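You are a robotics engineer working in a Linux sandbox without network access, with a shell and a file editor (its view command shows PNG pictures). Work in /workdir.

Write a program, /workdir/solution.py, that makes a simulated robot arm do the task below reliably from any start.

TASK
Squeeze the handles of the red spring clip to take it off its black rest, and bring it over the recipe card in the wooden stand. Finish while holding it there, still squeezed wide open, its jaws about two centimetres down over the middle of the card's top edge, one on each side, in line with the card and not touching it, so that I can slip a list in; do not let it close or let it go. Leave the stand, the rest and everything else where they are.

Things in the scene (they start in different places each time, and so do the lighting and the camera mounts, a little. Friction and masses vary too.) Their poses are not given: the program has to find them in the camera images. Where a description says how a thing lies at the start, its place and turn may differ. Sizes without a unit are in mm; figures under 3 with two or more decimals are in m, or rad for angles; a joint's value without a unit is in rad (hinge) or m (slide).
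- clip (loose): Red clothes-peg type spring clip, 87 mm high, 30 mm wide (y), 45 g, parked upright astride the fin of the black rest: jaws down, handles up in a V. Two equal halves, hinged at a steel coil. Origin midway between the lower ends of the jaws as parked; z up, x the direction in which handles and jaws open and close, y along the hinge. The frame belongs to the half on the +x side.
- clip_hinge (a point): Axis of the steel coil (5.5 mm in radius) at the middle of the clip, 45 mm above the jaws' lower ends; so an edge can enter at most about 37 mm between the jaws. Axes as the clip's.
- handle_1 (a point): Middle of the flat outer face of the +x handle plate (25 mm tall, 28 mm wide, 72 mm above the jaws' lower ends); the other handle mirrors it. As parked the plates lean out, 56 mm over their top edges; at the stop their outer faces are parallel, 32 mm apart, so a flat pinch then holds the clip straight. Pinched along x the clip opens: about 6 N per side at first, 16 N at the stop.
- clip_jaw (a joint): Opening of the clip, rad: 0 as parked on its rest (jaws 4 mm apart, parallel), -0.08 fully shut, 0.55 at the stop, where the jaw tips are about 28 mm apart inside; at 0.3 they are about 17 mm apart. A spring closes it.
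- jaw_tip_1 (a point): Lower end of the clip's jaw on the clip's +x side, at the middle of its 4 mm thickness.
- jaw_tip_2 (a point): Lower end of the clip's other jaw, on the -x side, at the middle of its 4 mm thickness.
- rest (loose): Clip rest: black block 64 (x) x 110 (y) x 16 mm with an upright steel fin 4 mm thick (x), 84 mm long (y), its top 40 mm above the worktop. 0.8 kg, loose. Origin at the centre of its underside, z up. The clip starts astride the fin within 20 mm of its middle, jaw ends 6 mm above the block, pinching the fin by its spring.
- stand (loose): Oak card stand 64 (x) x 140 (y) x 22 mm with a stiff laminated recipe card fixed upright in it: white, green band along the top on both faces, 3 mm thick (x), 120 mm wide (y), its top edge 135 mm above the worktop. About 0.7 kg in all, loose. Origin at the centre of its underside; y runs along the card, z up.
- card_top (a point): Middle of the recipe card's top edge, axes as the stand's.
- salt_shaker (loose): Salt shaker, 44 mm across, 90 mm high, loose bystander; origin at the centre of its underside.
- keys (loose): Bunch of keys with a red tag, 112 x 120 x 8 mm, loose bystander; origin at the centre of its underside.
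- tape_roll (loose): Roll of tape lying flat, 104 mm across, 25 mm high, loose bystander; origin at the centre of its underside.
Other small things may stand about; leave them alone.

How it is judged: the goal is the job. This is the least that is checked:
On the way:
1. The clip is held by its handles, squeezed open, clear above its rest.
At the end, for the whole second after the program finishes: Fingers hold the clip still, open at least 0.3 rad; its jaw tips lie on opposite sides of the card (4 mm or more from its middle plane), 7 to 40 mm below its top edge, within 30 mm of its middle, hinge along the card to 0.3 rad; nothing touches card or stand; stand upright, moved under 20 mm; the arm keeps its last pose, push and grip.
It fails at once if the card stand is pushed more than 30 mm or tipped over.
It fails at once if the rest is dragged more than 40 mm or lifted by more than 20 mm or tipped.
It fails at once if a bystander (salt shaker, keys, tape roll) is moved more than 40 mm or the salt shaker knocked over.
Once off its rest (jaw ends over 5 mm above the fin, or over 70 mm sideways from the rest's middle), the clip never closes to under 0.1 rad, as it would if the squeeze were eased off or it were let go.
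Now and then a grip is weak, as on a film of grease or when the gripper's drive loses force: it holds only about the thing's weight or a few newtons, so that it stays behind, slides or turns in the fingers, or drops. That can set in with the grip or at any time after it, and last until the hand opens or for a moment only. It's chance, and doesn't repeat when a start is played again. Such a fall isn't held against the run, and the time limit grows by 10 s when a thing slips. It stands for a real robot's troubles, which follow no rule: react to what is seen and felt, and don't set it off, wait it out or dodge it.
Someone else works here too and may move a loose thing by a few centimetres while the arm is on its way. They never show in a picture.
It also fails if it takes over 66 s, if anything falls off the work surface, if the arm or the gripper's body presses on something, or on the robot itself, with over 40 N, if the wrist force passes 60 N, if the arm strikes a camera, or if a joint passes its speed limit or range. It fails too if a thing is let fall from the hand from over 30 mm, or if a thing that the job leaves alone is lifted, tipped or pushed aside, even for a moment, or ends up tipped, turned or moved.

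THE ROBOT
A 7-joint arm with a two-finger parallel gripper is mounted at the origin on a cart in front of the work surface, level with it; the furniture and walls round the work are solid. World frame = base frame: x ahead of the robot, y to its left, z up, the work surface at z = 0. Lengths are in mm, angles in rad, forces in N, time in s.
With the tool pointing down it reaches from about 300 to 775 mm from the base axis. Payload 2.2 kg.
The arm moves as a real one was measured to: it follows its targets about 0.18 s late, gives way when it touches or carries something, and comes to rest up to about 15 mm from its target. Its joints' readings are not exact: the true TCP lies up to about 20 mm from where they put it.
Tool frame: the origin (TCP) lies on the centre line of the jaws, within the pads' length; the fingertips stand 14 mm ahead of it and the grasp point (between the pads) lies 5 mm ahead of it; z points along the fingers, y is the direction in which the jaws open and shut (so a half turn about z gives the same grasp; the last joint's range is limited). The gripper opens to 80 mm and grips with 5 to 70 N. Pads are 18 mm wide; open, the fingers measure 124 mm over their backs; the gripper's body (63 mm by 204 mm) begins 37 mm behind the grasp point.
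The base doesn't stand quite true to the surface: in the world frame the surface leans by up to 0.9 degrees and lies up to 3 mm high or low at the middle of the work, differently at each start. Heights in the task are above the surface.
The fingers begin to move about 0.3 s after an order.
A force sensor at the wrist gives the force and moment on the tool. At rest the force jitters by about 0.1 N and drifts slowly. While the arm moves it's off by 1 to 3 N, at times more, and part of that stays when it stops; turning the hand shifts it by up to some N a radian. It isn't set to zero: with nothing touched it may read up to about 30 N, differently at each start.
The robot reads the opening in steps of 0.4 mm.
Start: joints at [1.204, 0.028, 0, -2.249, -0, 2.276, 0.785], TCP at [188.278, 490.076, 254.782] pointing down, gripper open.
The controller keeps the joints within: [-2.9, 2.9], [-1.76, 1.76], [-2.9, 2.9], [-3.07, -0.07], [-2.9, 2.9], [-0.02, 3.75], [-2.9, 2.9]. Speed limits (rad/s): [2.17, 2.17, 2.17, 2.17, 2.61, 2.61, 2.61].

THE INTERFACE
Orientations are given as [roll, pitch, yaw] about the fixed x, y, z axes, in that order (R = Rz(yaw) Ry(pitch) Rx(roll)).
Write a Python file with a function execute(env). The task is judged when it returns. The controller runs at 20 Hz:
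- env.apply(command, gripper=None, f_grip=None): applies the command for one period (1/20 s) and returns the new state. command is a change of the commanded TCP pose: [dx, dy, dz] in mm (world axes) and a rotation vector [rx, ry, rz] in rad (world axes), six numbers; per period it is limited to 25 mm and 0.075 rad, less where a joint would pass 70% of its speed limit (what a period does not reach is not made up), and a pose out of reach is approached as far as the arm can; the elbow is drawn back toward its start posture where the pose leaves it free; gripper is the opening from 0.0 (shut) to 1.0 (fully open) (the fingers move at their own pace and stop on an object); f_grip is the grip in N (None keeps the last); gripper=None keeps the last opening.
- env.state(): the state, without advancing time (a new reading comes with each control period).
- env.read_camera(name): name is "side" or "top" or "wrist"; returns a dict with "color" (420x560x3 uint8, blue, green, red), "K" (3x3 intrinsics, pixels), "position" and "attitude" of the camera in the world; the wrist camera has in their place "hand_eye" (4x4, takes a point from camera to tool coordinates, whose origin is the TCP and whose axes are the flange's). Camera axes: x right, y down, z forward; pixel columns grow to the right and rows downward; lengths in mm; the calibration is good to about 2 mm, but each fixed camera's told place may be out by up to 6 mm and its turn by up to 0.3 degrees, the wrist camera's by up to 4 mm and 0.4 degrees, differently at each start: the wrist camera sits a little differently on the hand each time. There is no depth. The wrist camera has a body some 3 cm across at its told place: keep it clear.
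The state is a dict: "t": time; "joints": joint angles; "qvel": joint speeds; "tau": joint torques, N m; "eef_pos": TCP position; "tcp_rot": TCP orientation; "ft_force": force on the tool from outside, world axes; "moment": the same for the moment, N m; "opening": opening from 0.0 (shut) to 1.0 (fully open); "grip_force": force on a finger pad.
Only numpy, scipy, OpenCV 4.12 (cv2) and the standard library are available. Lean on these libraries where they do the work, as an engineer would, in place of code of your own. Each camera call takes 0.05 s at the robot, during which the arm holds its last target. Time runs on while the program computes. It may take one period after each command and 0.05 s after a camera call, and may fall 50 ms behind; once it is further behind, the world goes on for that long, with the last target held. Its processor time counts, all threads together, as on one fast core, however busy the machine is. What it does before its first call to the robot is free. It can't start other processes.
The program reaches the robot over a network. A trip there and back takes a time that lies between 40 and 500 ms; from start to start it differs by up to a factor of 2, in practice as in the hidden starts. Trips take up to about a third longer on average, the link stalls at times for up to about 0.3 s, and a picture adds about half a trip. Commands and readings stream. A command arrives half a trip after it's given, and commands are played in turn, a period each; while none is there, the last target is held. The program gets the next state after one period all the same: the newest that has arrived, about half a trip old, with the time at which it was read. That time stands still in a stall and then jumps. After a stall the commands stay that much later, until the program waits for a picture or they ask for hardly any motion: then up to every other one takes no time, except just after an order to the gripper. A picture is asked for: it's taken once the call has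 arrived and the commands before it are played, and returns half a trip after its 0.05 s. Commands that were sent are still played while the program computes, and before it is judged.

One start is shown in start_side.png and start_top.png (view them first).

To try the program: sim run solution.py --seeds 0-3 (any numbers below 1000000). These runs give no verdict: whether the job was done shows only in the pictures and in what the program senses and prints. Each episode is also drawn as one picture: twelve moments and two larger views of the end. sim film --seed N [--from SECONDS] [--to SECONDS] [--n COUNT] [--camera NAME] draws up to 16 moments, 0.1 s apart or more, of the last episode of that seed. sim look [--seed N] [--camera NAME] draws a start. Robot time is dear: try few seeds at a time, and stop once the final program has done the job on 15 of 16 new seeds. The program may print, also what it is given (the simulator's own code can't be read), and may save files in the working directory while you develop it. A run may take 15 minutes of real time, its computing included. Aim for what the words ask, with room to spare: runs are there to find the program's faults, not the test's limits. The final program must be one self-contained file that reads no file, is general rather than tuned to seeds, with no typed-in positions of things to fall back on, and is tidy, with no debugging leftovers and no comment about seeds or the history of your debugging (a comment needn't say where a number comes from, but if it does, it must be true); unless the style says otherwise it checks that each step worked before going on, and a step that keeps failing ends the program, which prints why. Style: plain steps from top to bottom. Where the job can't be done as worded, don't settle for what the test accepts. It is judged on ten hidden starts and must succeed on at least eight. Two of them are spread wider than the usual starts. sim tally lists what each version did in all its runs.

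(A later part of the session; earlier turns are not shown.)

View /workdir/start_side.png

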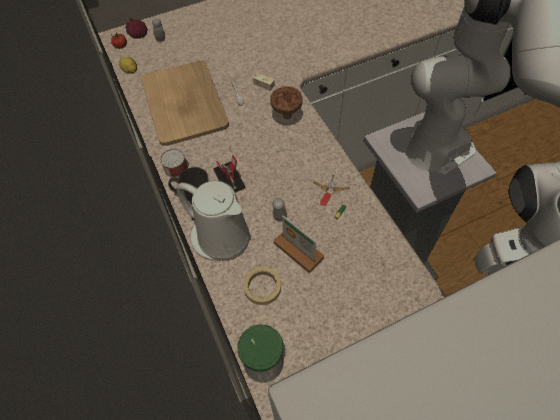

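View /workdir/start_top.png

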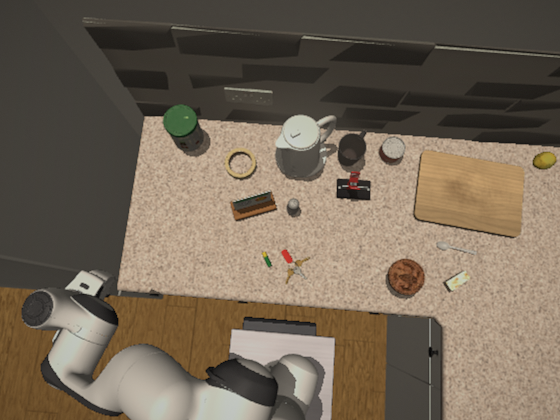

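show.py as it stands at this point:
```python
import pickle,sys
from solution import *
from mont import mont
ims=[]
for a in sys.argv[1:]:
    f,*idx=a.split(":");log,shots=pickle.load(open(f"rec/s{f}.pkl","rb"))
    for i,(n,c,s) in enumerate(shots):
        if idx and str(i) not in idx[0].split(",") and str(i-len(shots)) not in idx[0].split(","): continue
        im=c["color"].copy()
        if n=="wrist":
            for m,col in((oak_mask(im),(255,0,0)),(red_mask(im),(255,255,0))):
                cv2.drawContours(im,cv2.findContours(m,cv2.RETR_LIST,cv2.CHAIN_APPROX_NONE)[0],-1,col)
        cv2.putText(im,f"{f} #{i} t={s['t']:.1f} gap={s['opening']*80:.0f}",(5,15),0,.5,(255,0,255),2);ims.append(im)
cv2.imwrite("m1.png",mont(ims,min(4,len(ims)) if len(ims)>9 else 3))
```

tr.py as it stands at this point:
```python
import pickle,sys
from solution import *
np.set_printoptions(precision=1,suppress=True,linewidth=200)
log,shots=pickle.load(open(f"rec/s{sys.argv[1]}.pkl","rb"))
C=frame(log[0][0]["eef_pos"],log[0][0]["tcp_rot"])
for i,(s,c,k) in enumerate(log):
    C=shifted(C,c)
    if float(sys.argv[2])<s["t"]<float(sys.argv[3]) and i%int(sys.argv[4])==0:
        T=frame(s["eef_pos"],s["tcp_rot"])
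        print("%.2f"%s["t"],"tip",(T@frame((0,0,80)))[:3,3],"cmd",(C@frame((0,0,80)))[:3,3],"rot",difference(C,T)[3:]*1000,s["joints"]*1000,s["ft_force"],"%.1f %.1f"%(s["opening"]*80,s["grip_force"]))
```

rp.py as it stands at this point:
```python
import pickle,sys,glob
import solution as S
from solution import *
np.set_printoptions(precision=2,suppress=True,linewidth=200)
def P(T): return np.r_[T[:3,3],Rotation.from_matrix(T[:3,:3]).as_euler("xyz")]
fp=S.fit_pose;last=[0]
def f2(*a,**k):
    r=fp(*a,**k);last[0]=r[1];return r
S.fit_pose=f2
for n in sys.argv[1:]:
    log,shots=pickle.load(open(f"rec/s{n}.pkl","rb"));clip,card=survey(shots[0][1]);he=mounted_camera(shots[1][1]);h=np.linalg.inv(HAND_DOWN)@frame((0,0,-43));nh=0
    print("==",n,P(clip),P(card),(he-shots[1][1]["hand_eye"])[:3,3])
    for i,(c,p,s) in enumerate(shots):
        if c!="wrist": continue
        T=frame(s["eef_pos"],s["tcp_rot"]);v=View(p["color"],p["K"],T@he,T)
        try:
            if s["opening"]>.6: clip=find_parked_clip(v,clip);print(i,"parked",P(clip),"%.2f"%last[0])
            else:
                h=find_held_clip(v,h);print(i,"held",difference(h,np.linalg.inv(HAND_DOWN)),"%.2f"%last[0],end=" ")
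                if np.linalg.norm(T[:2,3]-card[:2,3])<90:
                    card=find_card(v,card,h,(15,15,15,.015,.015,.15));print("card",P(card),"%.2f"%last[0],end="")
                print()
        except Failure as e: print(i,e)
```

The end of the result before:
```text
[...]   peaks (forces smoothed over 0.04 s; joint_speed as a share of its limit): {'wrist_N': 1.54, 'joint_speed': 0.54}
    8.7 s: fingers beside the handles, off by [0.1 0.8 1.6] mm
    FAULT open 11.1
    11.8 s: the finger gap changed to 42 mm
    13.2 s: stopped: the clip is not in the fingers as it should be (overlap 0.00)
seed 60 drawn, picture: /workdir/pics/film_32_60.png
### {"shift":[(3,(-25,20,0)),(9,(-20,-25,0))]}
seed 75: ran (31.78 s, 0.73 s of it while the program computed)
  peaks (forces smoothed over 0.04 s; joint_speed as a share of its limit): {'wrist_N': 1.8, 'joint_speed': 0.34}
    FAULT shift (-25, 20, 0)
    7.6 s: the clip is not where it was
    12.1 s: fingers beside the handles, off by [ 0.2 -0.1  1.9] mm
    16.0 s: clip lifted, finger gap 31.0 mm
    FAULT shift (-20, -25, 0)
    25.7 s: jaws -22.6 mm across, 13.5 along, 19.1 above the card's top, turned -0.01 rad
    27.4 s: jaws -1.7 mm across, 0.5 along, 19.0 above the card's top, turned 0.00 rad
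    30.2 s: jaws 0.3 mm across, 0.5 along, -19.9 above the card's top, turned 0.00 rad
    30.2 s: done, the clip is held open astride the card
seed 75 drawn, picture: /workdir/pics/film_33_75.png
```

```bash
cd /workdir; python3 show.py 63_0 51_0:5,6 60_0:3,4,5; python3 tr.py 63_0 5 17 3 | cut -c1-75,140-; python3 rp.py 63_0; python3 tr.py 51_0 20 24 3 | cut -c1-75,140-;  python3 tr.py 60_0 10.5 14 2 | cut -c1-75,140-
```

View /workdir/m1.png

View /workdir/pics/film_29_63.png

```text
5.01 tip [596.3  94.4  73.2] cmd [598.7  93.   81.5] rot [24.   4.5 -3. ] [0.6 -1.5] 80.0 0.0
5.15 tip [598.   95.3  74.1] cmd [592.7  91.6  81.9] rot [21.3  4.6  0.3] [1.3 -1.7] 80.0 0.0
5.86 tip [599.6  98.2  76.8] cmd [592.   90.4  79.2] rot [-19.4  -2.8 -10.55  1.2 -2.1] 80.0 0.0
5.98 tip [599.5  98.3  76.8] cmd [595.3  89.6  67.6] rot [-24.2  -7.7  -9. 5  1.3 -2.1] 80.0 0.0
6.16 tip [599.5  97.7  76.7] cmd [596.   88.2  57.7] rot [-15.4  -8.1   8.29  0.3 -1.6] 80.0 0.0
6.26 tip [599.3  96.6  76.3] cmd [595.7  89.9  48.2] rot [ 7.4 -7.3  5.8] [1.  -0.8] 80.0 0.0
6.46 tip [599.   95.9  72.3] cmd [595.4  89.9  39.8] rot [16.2 -1.6  3.1] [0.7 -1.1] 80.0 0.0
6.61 tip [597.9  96.8  63.7] cmd [595.1  89.7  33.7] rot [15.1 -1.8  3.6] [2.4 -0.3] 80.0 0.0
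6.72 tip [596.9  96.9  55.3] cmd [595.4  89.4  31.5] rot [13.5 -2.9  4.7] [2.1 -1.1] 80.0 0.0
6.88 tip [596.1  96.9  45. ] cmd [600.6  89.8  32.1] rot [10.4 -1.2  6.3] [2.1 -0.9] 80.0 0.0
7.06 tip [595.6  97.1  37.5] cmd [602.5  89.1  32.3] rot [ 4.9 -1.1  8.3] [2.3 -0.8] 80.0 0.0
7.20 tip [595.2  97.4  35.8] cmd [601.3  86.8  33.3] rot [-9.8  9.6 15.9] [2.1 -0. ] 80.0 0.0
7.31 tip [595.1  97.7  35.7] cmd [601.1  85.9  33.7] rot [-15.7  11.1  18.79  2.   0.5] 80.0 0.0
7.47 tip [594.9  98.1  35.6] cmd [601.2  85.6  34. ] rot [-19.3  10.5  18.56  2.3  0.9] 80.0 0.0
7.65 tip [594.6  96.7  35.4] cmd [601.4  85.3  34.1] rot [-15.5   9.2   7.8.6   1.5   0.1] 80.0 0.0
7.80 tip [594.   95.5  35.1] cmd [602.3  85.9  33.9] rot [-4.3  2.3 -9.7] [  1.8   0.4] 80.0 0.0
7.94 tip [593.8  95.   35. ] cmd [603.1  87.   33.7] rot [  4.9  -3.4 -28.1.6   1.9   0.4] 80.0 0.0
8.10 tip [593.7  94.8  34.9] cmd [603.7  87.2  33.7] rot [  6.3  -6.7 -37.1.4   2.2   0.8] 80.0 0.0
8.24 tip [593.6  95.3  34.8] cmd [604.1  86.8  33.9] rot [  4.4  -8.4 -39.4.3   2.7   1. ] 80.0 0.0
8.38 tip [593.4  95.8  34.7] cmd [604.5  86.1  34.3] rot [ -2.5 -10.9 -35.95  3.2  0.1] 80.0 0.0
8.56 tip [593.3  96.3  34.6] cmd [605.   85.   34.6] rot [-12.6 -13.5 -25.98  3.2 -0.8] 80.0 0.0
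8.71 tip [593.3  96.8  34.6] cmd [605.4  84.1  34.9] rot [-18.4 -14.8 -17.46  3.5 -1.1] 80.0 0.0
8.82 tip [593.4  96.9  34.6] cmd [605.6  83.4  35.2] rot [-19.6 -14.5 -11.99  3.4 -1.5] 80.0 0.0
9.01 tip [593.4  95.9  34.5] cmd [606.   82.6  35.4] rot [-14.2 -14.7  -8.36  2.8 -3. ] 80.0 0.0
9.14 tip [593.5  95.1  34.4] cmd [606.2  83.1  35.9] rot [  3.5 -14.2  -5.8.3   2.8  -2.4] 80.0 0.0
9.31 tip [593.5  94.7  34.3] cmd [606.5  83.4  36.2] rot [ 10.2 -14.6  -9.5.3   2.9  -1.8] 80.0 0.0
9.44 tip [593.5  94.7  34.2] cmd [606.8  83.4  36.5] rot [ 10.8 -15.6 -13.3.2   3.1  -0.3] 80.0 0.0
9.60 tip [593.5  95.6  34.3] cmd [607.2  83.2  36.8] rot [  4.8 -16.6 -22.5.4   3.4   1.3] 80.0 0.0
9.76 tip [593.5  96.3  34.5] cmd [607.6  82.   36.8] rot [-13.5 -18.1 -28.4.6   3.9   1.2] 80.0 0.0
9.89 tip [593.5  96.7  34.6] cmd [608.   81.5  36.8] rot [-20.1 -19.3 -28.3.8   4.2   1. ] 80.0 0.0
10.01 tip [593.5  96.7  34.6] cmd [608.4  81.2  36.9] rot [-22.  -19.8 -28.6.5   4.4   1. ] 80.0 0.0
10.20 tip [593.6  96.3  34.6] cmd [608.8  80.6  37.1] rot [-19.7 -19.7 -27.1.4   4.4  -2.8] 80.0 0.0
10.35 tip [593.6  95.7  34.5] cmd [609.2  79.6  37.3] rot [ -8.8 -19.7 -14..6  3.3 -3.3] 80.0 0.0
10.50 tip [593.7  95.3  34.5] cmd [609.5  79.8  37.6] rot [  2.3 -19.3  -9..6  3.4 -3.7] 80.0 0.0
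10.66 tip [593.7  95.1  34.4] cmd [609.7  80.1  37.9] rot [  8.1 -19.5 -11.0.8   4.   -3.8] 80.0 0.0
10.80 tip [593.7  95.1  34.4] cmd [610.1  80.   38.1] rot [  8.6 -20.  -12.1.6   4.8  -3. ] 80.0 0.0
11.48 tip [593.9  96.5  34.5] cmd [609.6  78.8  38.6] rot [-15.8 -18.1 -16.6.6   5.6   0. ] 80.0 0.0
11.65 tip [593.9  96.5  34.5] cmd [609.6  78.6  38.6] rot [-18.1 -17.8 -18.6.5   5.5   0.1] 80.0 0.0
11.80 tip [594.   96.5  34.5] cmd [609.5  78.6  38.6] rot [-18.3 -17.7 -18.7.    5.1   0.1] 80.0 0.0
11.95 tip [594.   96.2  34.5] cmd [609.5  78.5  38.6] rot [-16.6 -17.5 -18.6.2   3.9  -1.3] 79.3 0.0
12.12 tip [594.   96.   34.5] cmd [609.6  78.4  38.6] rot [-12.2 -17.2 -14.5.8   4.   -2.2] 65.3 0.0
12.23 tip [594.   95.9  34.5] cmd [609.6  78.4  38.6] rot [ -9.1 -16.8 -13.5.    4.1  -3.4] 53.8 5.4
12.39 tip [594.   95.8  34.5] cmd [609.6  78.5  38.6] rot [ -7.1 -16.5 -13.5.8   4.4  -3.4] 53.8 4.9
12.55 tip [594.   95.8  34.5] cmd [609.6  78.6  38.6] rot [ -6.7 -16.5 -13.5.8   4.7  -3.3] 53.8 4.9
12.67 tip [594.   95.8  34.5] cmd [609.6  78.6  38.6] rot [ -6.6 -16.5 -13.6.    5.   -3.3] 53.8 4.9
12.87 tip [594.   95.8  34.5] cmd [609.6  78.6  38.6] rot [ -6.6 -16.5 -13.6.    5.1  -3.4] 53.8 4.9
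13.01 tip [594.   95.7  34.5] cmd [609.6  78.6  38.6] rot [ -6.6 -16.6 -13.6.    5.1  -3.3] 53.8 4.9
13.15 tip [594.   95.8  34.5] cmd [609.6  78.5  38.6] rot [ -7.2 -16.7 -13.6.1   5.2  -3.2] 53.8 4.9
13.31 tip [594.   95.9  34.5] cmd [609.6  78.5  38.6] rot [ -8.2 -16.8 -14.6.3   5.1  -3.1] 53.8 4.9
13.47 tip [594.   95.9  34.5] cmd [609.6  78.5  38.6] rot [ -9.4 -17.  -14.6.3   5.1  -2.8] 53.8 4.9
13.61 tip [594.   95.9  34.5] cmd [609.6  78.5  38.6] rot [-10.2 -17.1 -14.6.3   5.1  -2.8] 53.8 4.9
13.76 tip [594.   95.9  34.4] cmd [609.6  78.5  38.6] rot [ -9.8 -17.1 -15.7.1   5.   -2.6] 53.8 4.9
13.89 tip [594.   95.8  34.5] cmd [609.6  78.5  38.6] rot [ -9.1 -16.9 -16.7.7   4.9  -2.4] 53.8 4.9
14.06 tip [594.   95.7  34.4] cmd [609.6  78.6  38.6] rot [ -8.1 -16.9 -17.8.1   4.8  -2.3] 53.8 4.9
14.22 tip [594.   95.8  34.5] cmd [609.6  78.7  38.6] rot [ -8.  -16.7 -17.8.2   4.9  -2.3] 53.8 4.9
14.37 tip [594.   95.8  34.5] cmd [609.6  78.7  38.6] rot [ -8.9 -17.  -18.8.3   4.9  -2.1] 53.8 4.9
14.52 tip [594.   95.9  34.5] cmd [609.6  78.6  38.6] rot [-10.3 -17.1 -18.8.3   5.   -2. ] 53.8 4.9
14.63 tip [594.   95.9  34.5] cmd [609.6  78.6  38.6] rot [-11.4 -17.3 -18.8.5   4.9  -1.9] 53.8 4.9
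15.40 tip [594.   95.6  34.5] cmd [609.3  79.2  37.8] rot [ -2.3 -11.6 -14.7.2   5.   -2.7] 53.8 4.9
15.52 tip [594.   95.7  34.5] cmd [607.2  82.7  33. ] rot [23.7 16.1 -9.2]    5.   -2.7] 53.8 4.9
15.70 tip [594.   95.7  34.5] cmd [606.4  83.8  31.6] rot [33.4 26.5 -7.5]    5.   -2.8] 53.8 4.9
15.83 tip [593.8  96.2  34.4] cmd [606.4  83.8  31.6] rot [33.2 27.9 -7. ]    5.5   0. ] 53.8 4.9
16.00 tip [593.4  97.7  34.6] cmd [606.4  83.7  31.6] rot [27.7 27.5 -5.5]    5.9   3.2] 53.8 4.7
16.14 tip [592.5  98.6  34.7] cmd [605.6  81.7  37.5] rot [-14.  -19.  -22.9.6   6.1   2.7] 53.8 4.7
16.28 tip [591.9  98.9  34.8] cmd [608.3  79.   38.2] rot [-24.4 -28.9 -26.0.2   6.3   3.2] 53.8 4.8
16.44 tip [591.8  99.1  35. ] cmd [607.7  78.9  38. ] rot [-25.5 -30.3 -26.9.1   5.4   0.2] 53.8 4.8
16.60 tip [592.  99.  35.] cmd [607.6  78.9  37.9] rot [-24.8 -29.1 -25.9]    5.9  -2.5] 53.8 4.8
16.76 tip [592.1  98.4  34.9] cmd [607.8  78.9  37.9] rot [-21.5 -28.7 -25.5.6   5.9  -3.6] 53.8 4.8
== 63_0 [576.  90.  67.   0.   0.   0.] [ 476.   -278.    135.      0.      0.     -0.65] [ 1.89  0.97 -0.27]
1 parked [596.95  91.63  75.7    0.01  -0.02  -0.08] 0.71
2 parked [596.31  91.59  77.99   0.02  -0.02  -0.07] 0.78
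3 parked [595.72  91.39  77.67   0.02  -0.02  -0.07] 0.85
4 parked [594.67  91.08  77.46   0.02  -0.05  -0.07] 0.85
20.02 tip [606.5 103.5 160.1] cmd [615.8  99.5 111.7] rot [ -7.8 -14.3  -7..6 -3.1  2. ] 57.1 4.8
20.17 tip [606.7 103.1 159.5] cmd [622.8  98.2  81.4] rot [ -2.1 -16.2   6..3 -2.8  2.3] 57.1 4.8
20.31 tip [609.  102.4 149.3] cmd [629.   97.3  59.9] rot [  0.8 -12.1  21..7 -3.   2.9] 57.1 4.8
20.42 tip [612.1 101.7 131.2] cmd [635.5  98.   56.5] rot [-0.7 -7.4 26. ] -3.8  0.9] 57.1 4.8
20.54 tip [615.9 100.8 103.5] cmd [636.1  98.4  56.4] rot [-4.9 -7.6 30.8] -3.3  2.3] 57.1 4.8
20.74 tip [618.8  99.   63. ] cmd [636.   99.   56.1] rot [ -9.8 -11.5  33..9 -3.4  0.9] 57.1 4.8
20.92 tip [624.3  99.2  52.1] cmd [634.1  99.2  56.9] rot [-12.8  -1.6  31..9 -2.8  2.1] 57.1 4.8
21.06 tip [628.7  99.9  54.6] cmd [631.2  98.8  62.3] rot [-13.9   5.9  28..9 -3.2  2.3] 57.1 4.8
21.18 tip [630.2 100.6  55.9] cmd [630.7  98.6  63.5] rot [-11.5   9.2  28..7 -2.8  2.1] 57.1 4.8
21.35 tip [630.2 101.2  56.1] cmd [630.2  98.8  63.4] rot [-3.8  9.6 23.6] -2.9  2. ] 57.1 4.8
21.49 tip [630.2 101.3  56.4] cmd [631.1  99.3  58. ] rot [ 4.3  4.3 20.5] -2.7  1.7] 57.1 4.8
21.66 tip [630.4 100.9  57.1] cmd [632.   99.8  50.2] rot [10.6 -1.8 18.5] -2.7  1.9] 57.1 4.8
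21.82 tip [630.6 100.   57.3] cmd [631.7  99.9  44.4] rot [11.7 -2.8 19.1] -3.   2.1] 57.1 4.8
21.94 tip [630.6  99.5  57.2] cmd [631.3 100.   38.3] rot [11.  -3.4 20.2] -2.4  2.5] 57.1 4.8
22.12 tip [630.   98.9  53.9] cmd [631.2 100.2  32.1] rot [ 9.7 -6.5 19.1] -3.   2.7] 57.1 4.8
22.25 tip [630.   98.8  48.5] cmd [632.  100.6  26.6] rot [ 7.  -7.5 14. ] -3.3  2.2] 57.1 4.8
22.42 tip [631.7  99.   44. ] cmd [633.4 101.2  22.3] rot [ 5.4 -1.   9.2] -3.4  6.4] 57.1 4.8
22.55 tip [633.1  99.3  43.6] cmd [632.4  99.3  45.7] rot [2.9 3.8 7.5] [  7  8.2] 57.1 4.8
22.72 tip [635.   99.3  43.2] cmd [627.   99.8  59.2] rot [13.2 21.6 13.4] -3.8 11.5] 57.1 4.8
22.87 tip [636.3  99.4  42.9] cmd [625.4 100.   63.4] rot [16.1 28.9 14.6] -3.4 12.4] 57.1 4.8
22.99 tip [635.7  99.3  43.6] cmd [625.2 100.   63.5] rot [17.  26.8 14.8] -3.   1.7] 57.1 4.8
23.17 tip [632.4  99.2  49.7] cmd [625.6 100.1  63.5] rot [15.9 14.8 17.9] -3.1  1.7] 57.1 4.8
23.31 tip [632.   99.4  57.1] cmd [626.3 100.2  63.6] rot [14.5 13.4 18. ] -2.7  2.6] 57.1 4.8
10.87 tip [588.2 110.   31.6] cmd [584.8 107.4  38. ] rot [-8.6  4.7  6.1] -0.2 -2.6] 31.0 45.0
10.97 tip [588.2 110.   31.6] cmd [584.4 106.2  41. ] rot [-13.4   3.7  18..5 -0.2 -2.7] 31.0 45.0
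11.05 tip [588.2 110.   31.6] cmd [583.7 105.7  45.7] rot [-15.3   3.1  19..5 -0.  -2.5] 31.0 45.0
11.17 tip [588.2 110.   31.6] cmd [582.6 105.5  51.8] rot [-16.5   2.4  17..5 -0.2 -2.6] 31.0 45.0
11.26 tip [588.2 109.8  31.7] cmd [581.6 105.5  58.7] rot [-16.4   2.1  11..5 -0.  -2.9] 31.0 45.0
11.37 tip [588.8 109.3  32.9] cmd [581.2 105.6  65.7] rot [-13.3   4.2  -0..5 -0.7 -3.3] 31.0 45.0
11.47 tip [589.2 109.1  35.6] cmd [581.  105.9  72.3] rot [ -7.8   6.2 -11..6 -0.5 -3.7] 31.0 45.0
11.54 tip [589.5 109.   38.8] cmd [580.9 106.5  77.7] rot [ -1.7   7.8 -18..2 -0.4 -2.6] 31.0 45.0
11.66 tip [589.7 109.2  45.3] cmd [580.7 106.9  81.4] rot [  3.2   9.5 -24..2 -0.4 -3.2] 31.0 45.0
11.68 tip [589.8 109.2  46.9] cmd [581.1 107.3  82.8] rot [  6.4  10.9 -27..9 -0.  -3.4] 31.7 16.8
11.87 tip [589.8 109.6  59.6] cmd [582.5 107.7  82.9] rot [  6.3  12.1 -25..7  0.3 -3. ] 46.8 7.8
11.97 tip [589.7 109.6  66.7] cmd [584.3 107.9  83. ] rot [  6.1  13.2 -18..   0.3 -2.7] 56.8 4.9
12.05 tip [589.7 109.4  71.8] cmd [585.3 107.9  83.2] rot [ 6.2 14.3 -6.7] -0.6 -1.7] 62.7 0.0
12.12 tip [589.7 109.2  75.1] cmd [585.8 107.8  83.2] rot [ 5.  14.8  0.9] -0.5 -2.4] 63.8 0.0
12.27 tip [589.5 108.7  79.2] cmd [587.2 107.7  81. ] rot [-0.6 15.3  9.5]  0.1 -2.5] 64.2 0.0
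12.37 tip [589.2 108.6  79.6] cmd [588.9 107.6  77.8] rot [-6.2 15.9 13.4] -0.1 -2.8] 64.2 0.0
12.47 tip [588.9 108.6  79.4] cmd [589.5 107.5  76.9] rot [-10.7  13.4  13..5  0.  -2.5] 64.2 0.0
12.55 tip [588.7 108.8  79.4] cmd [590.  107.3  76.6] rot [-15.1  10.5  12..3 -0.3 -3. ] 59.4 0.0
12.67 tip [588.5 109.   79.3] cmd [590.2 107.3  76.4] rot [-18.    8.2   9..3 -0.2 -2.8] 48.3 0.0
```

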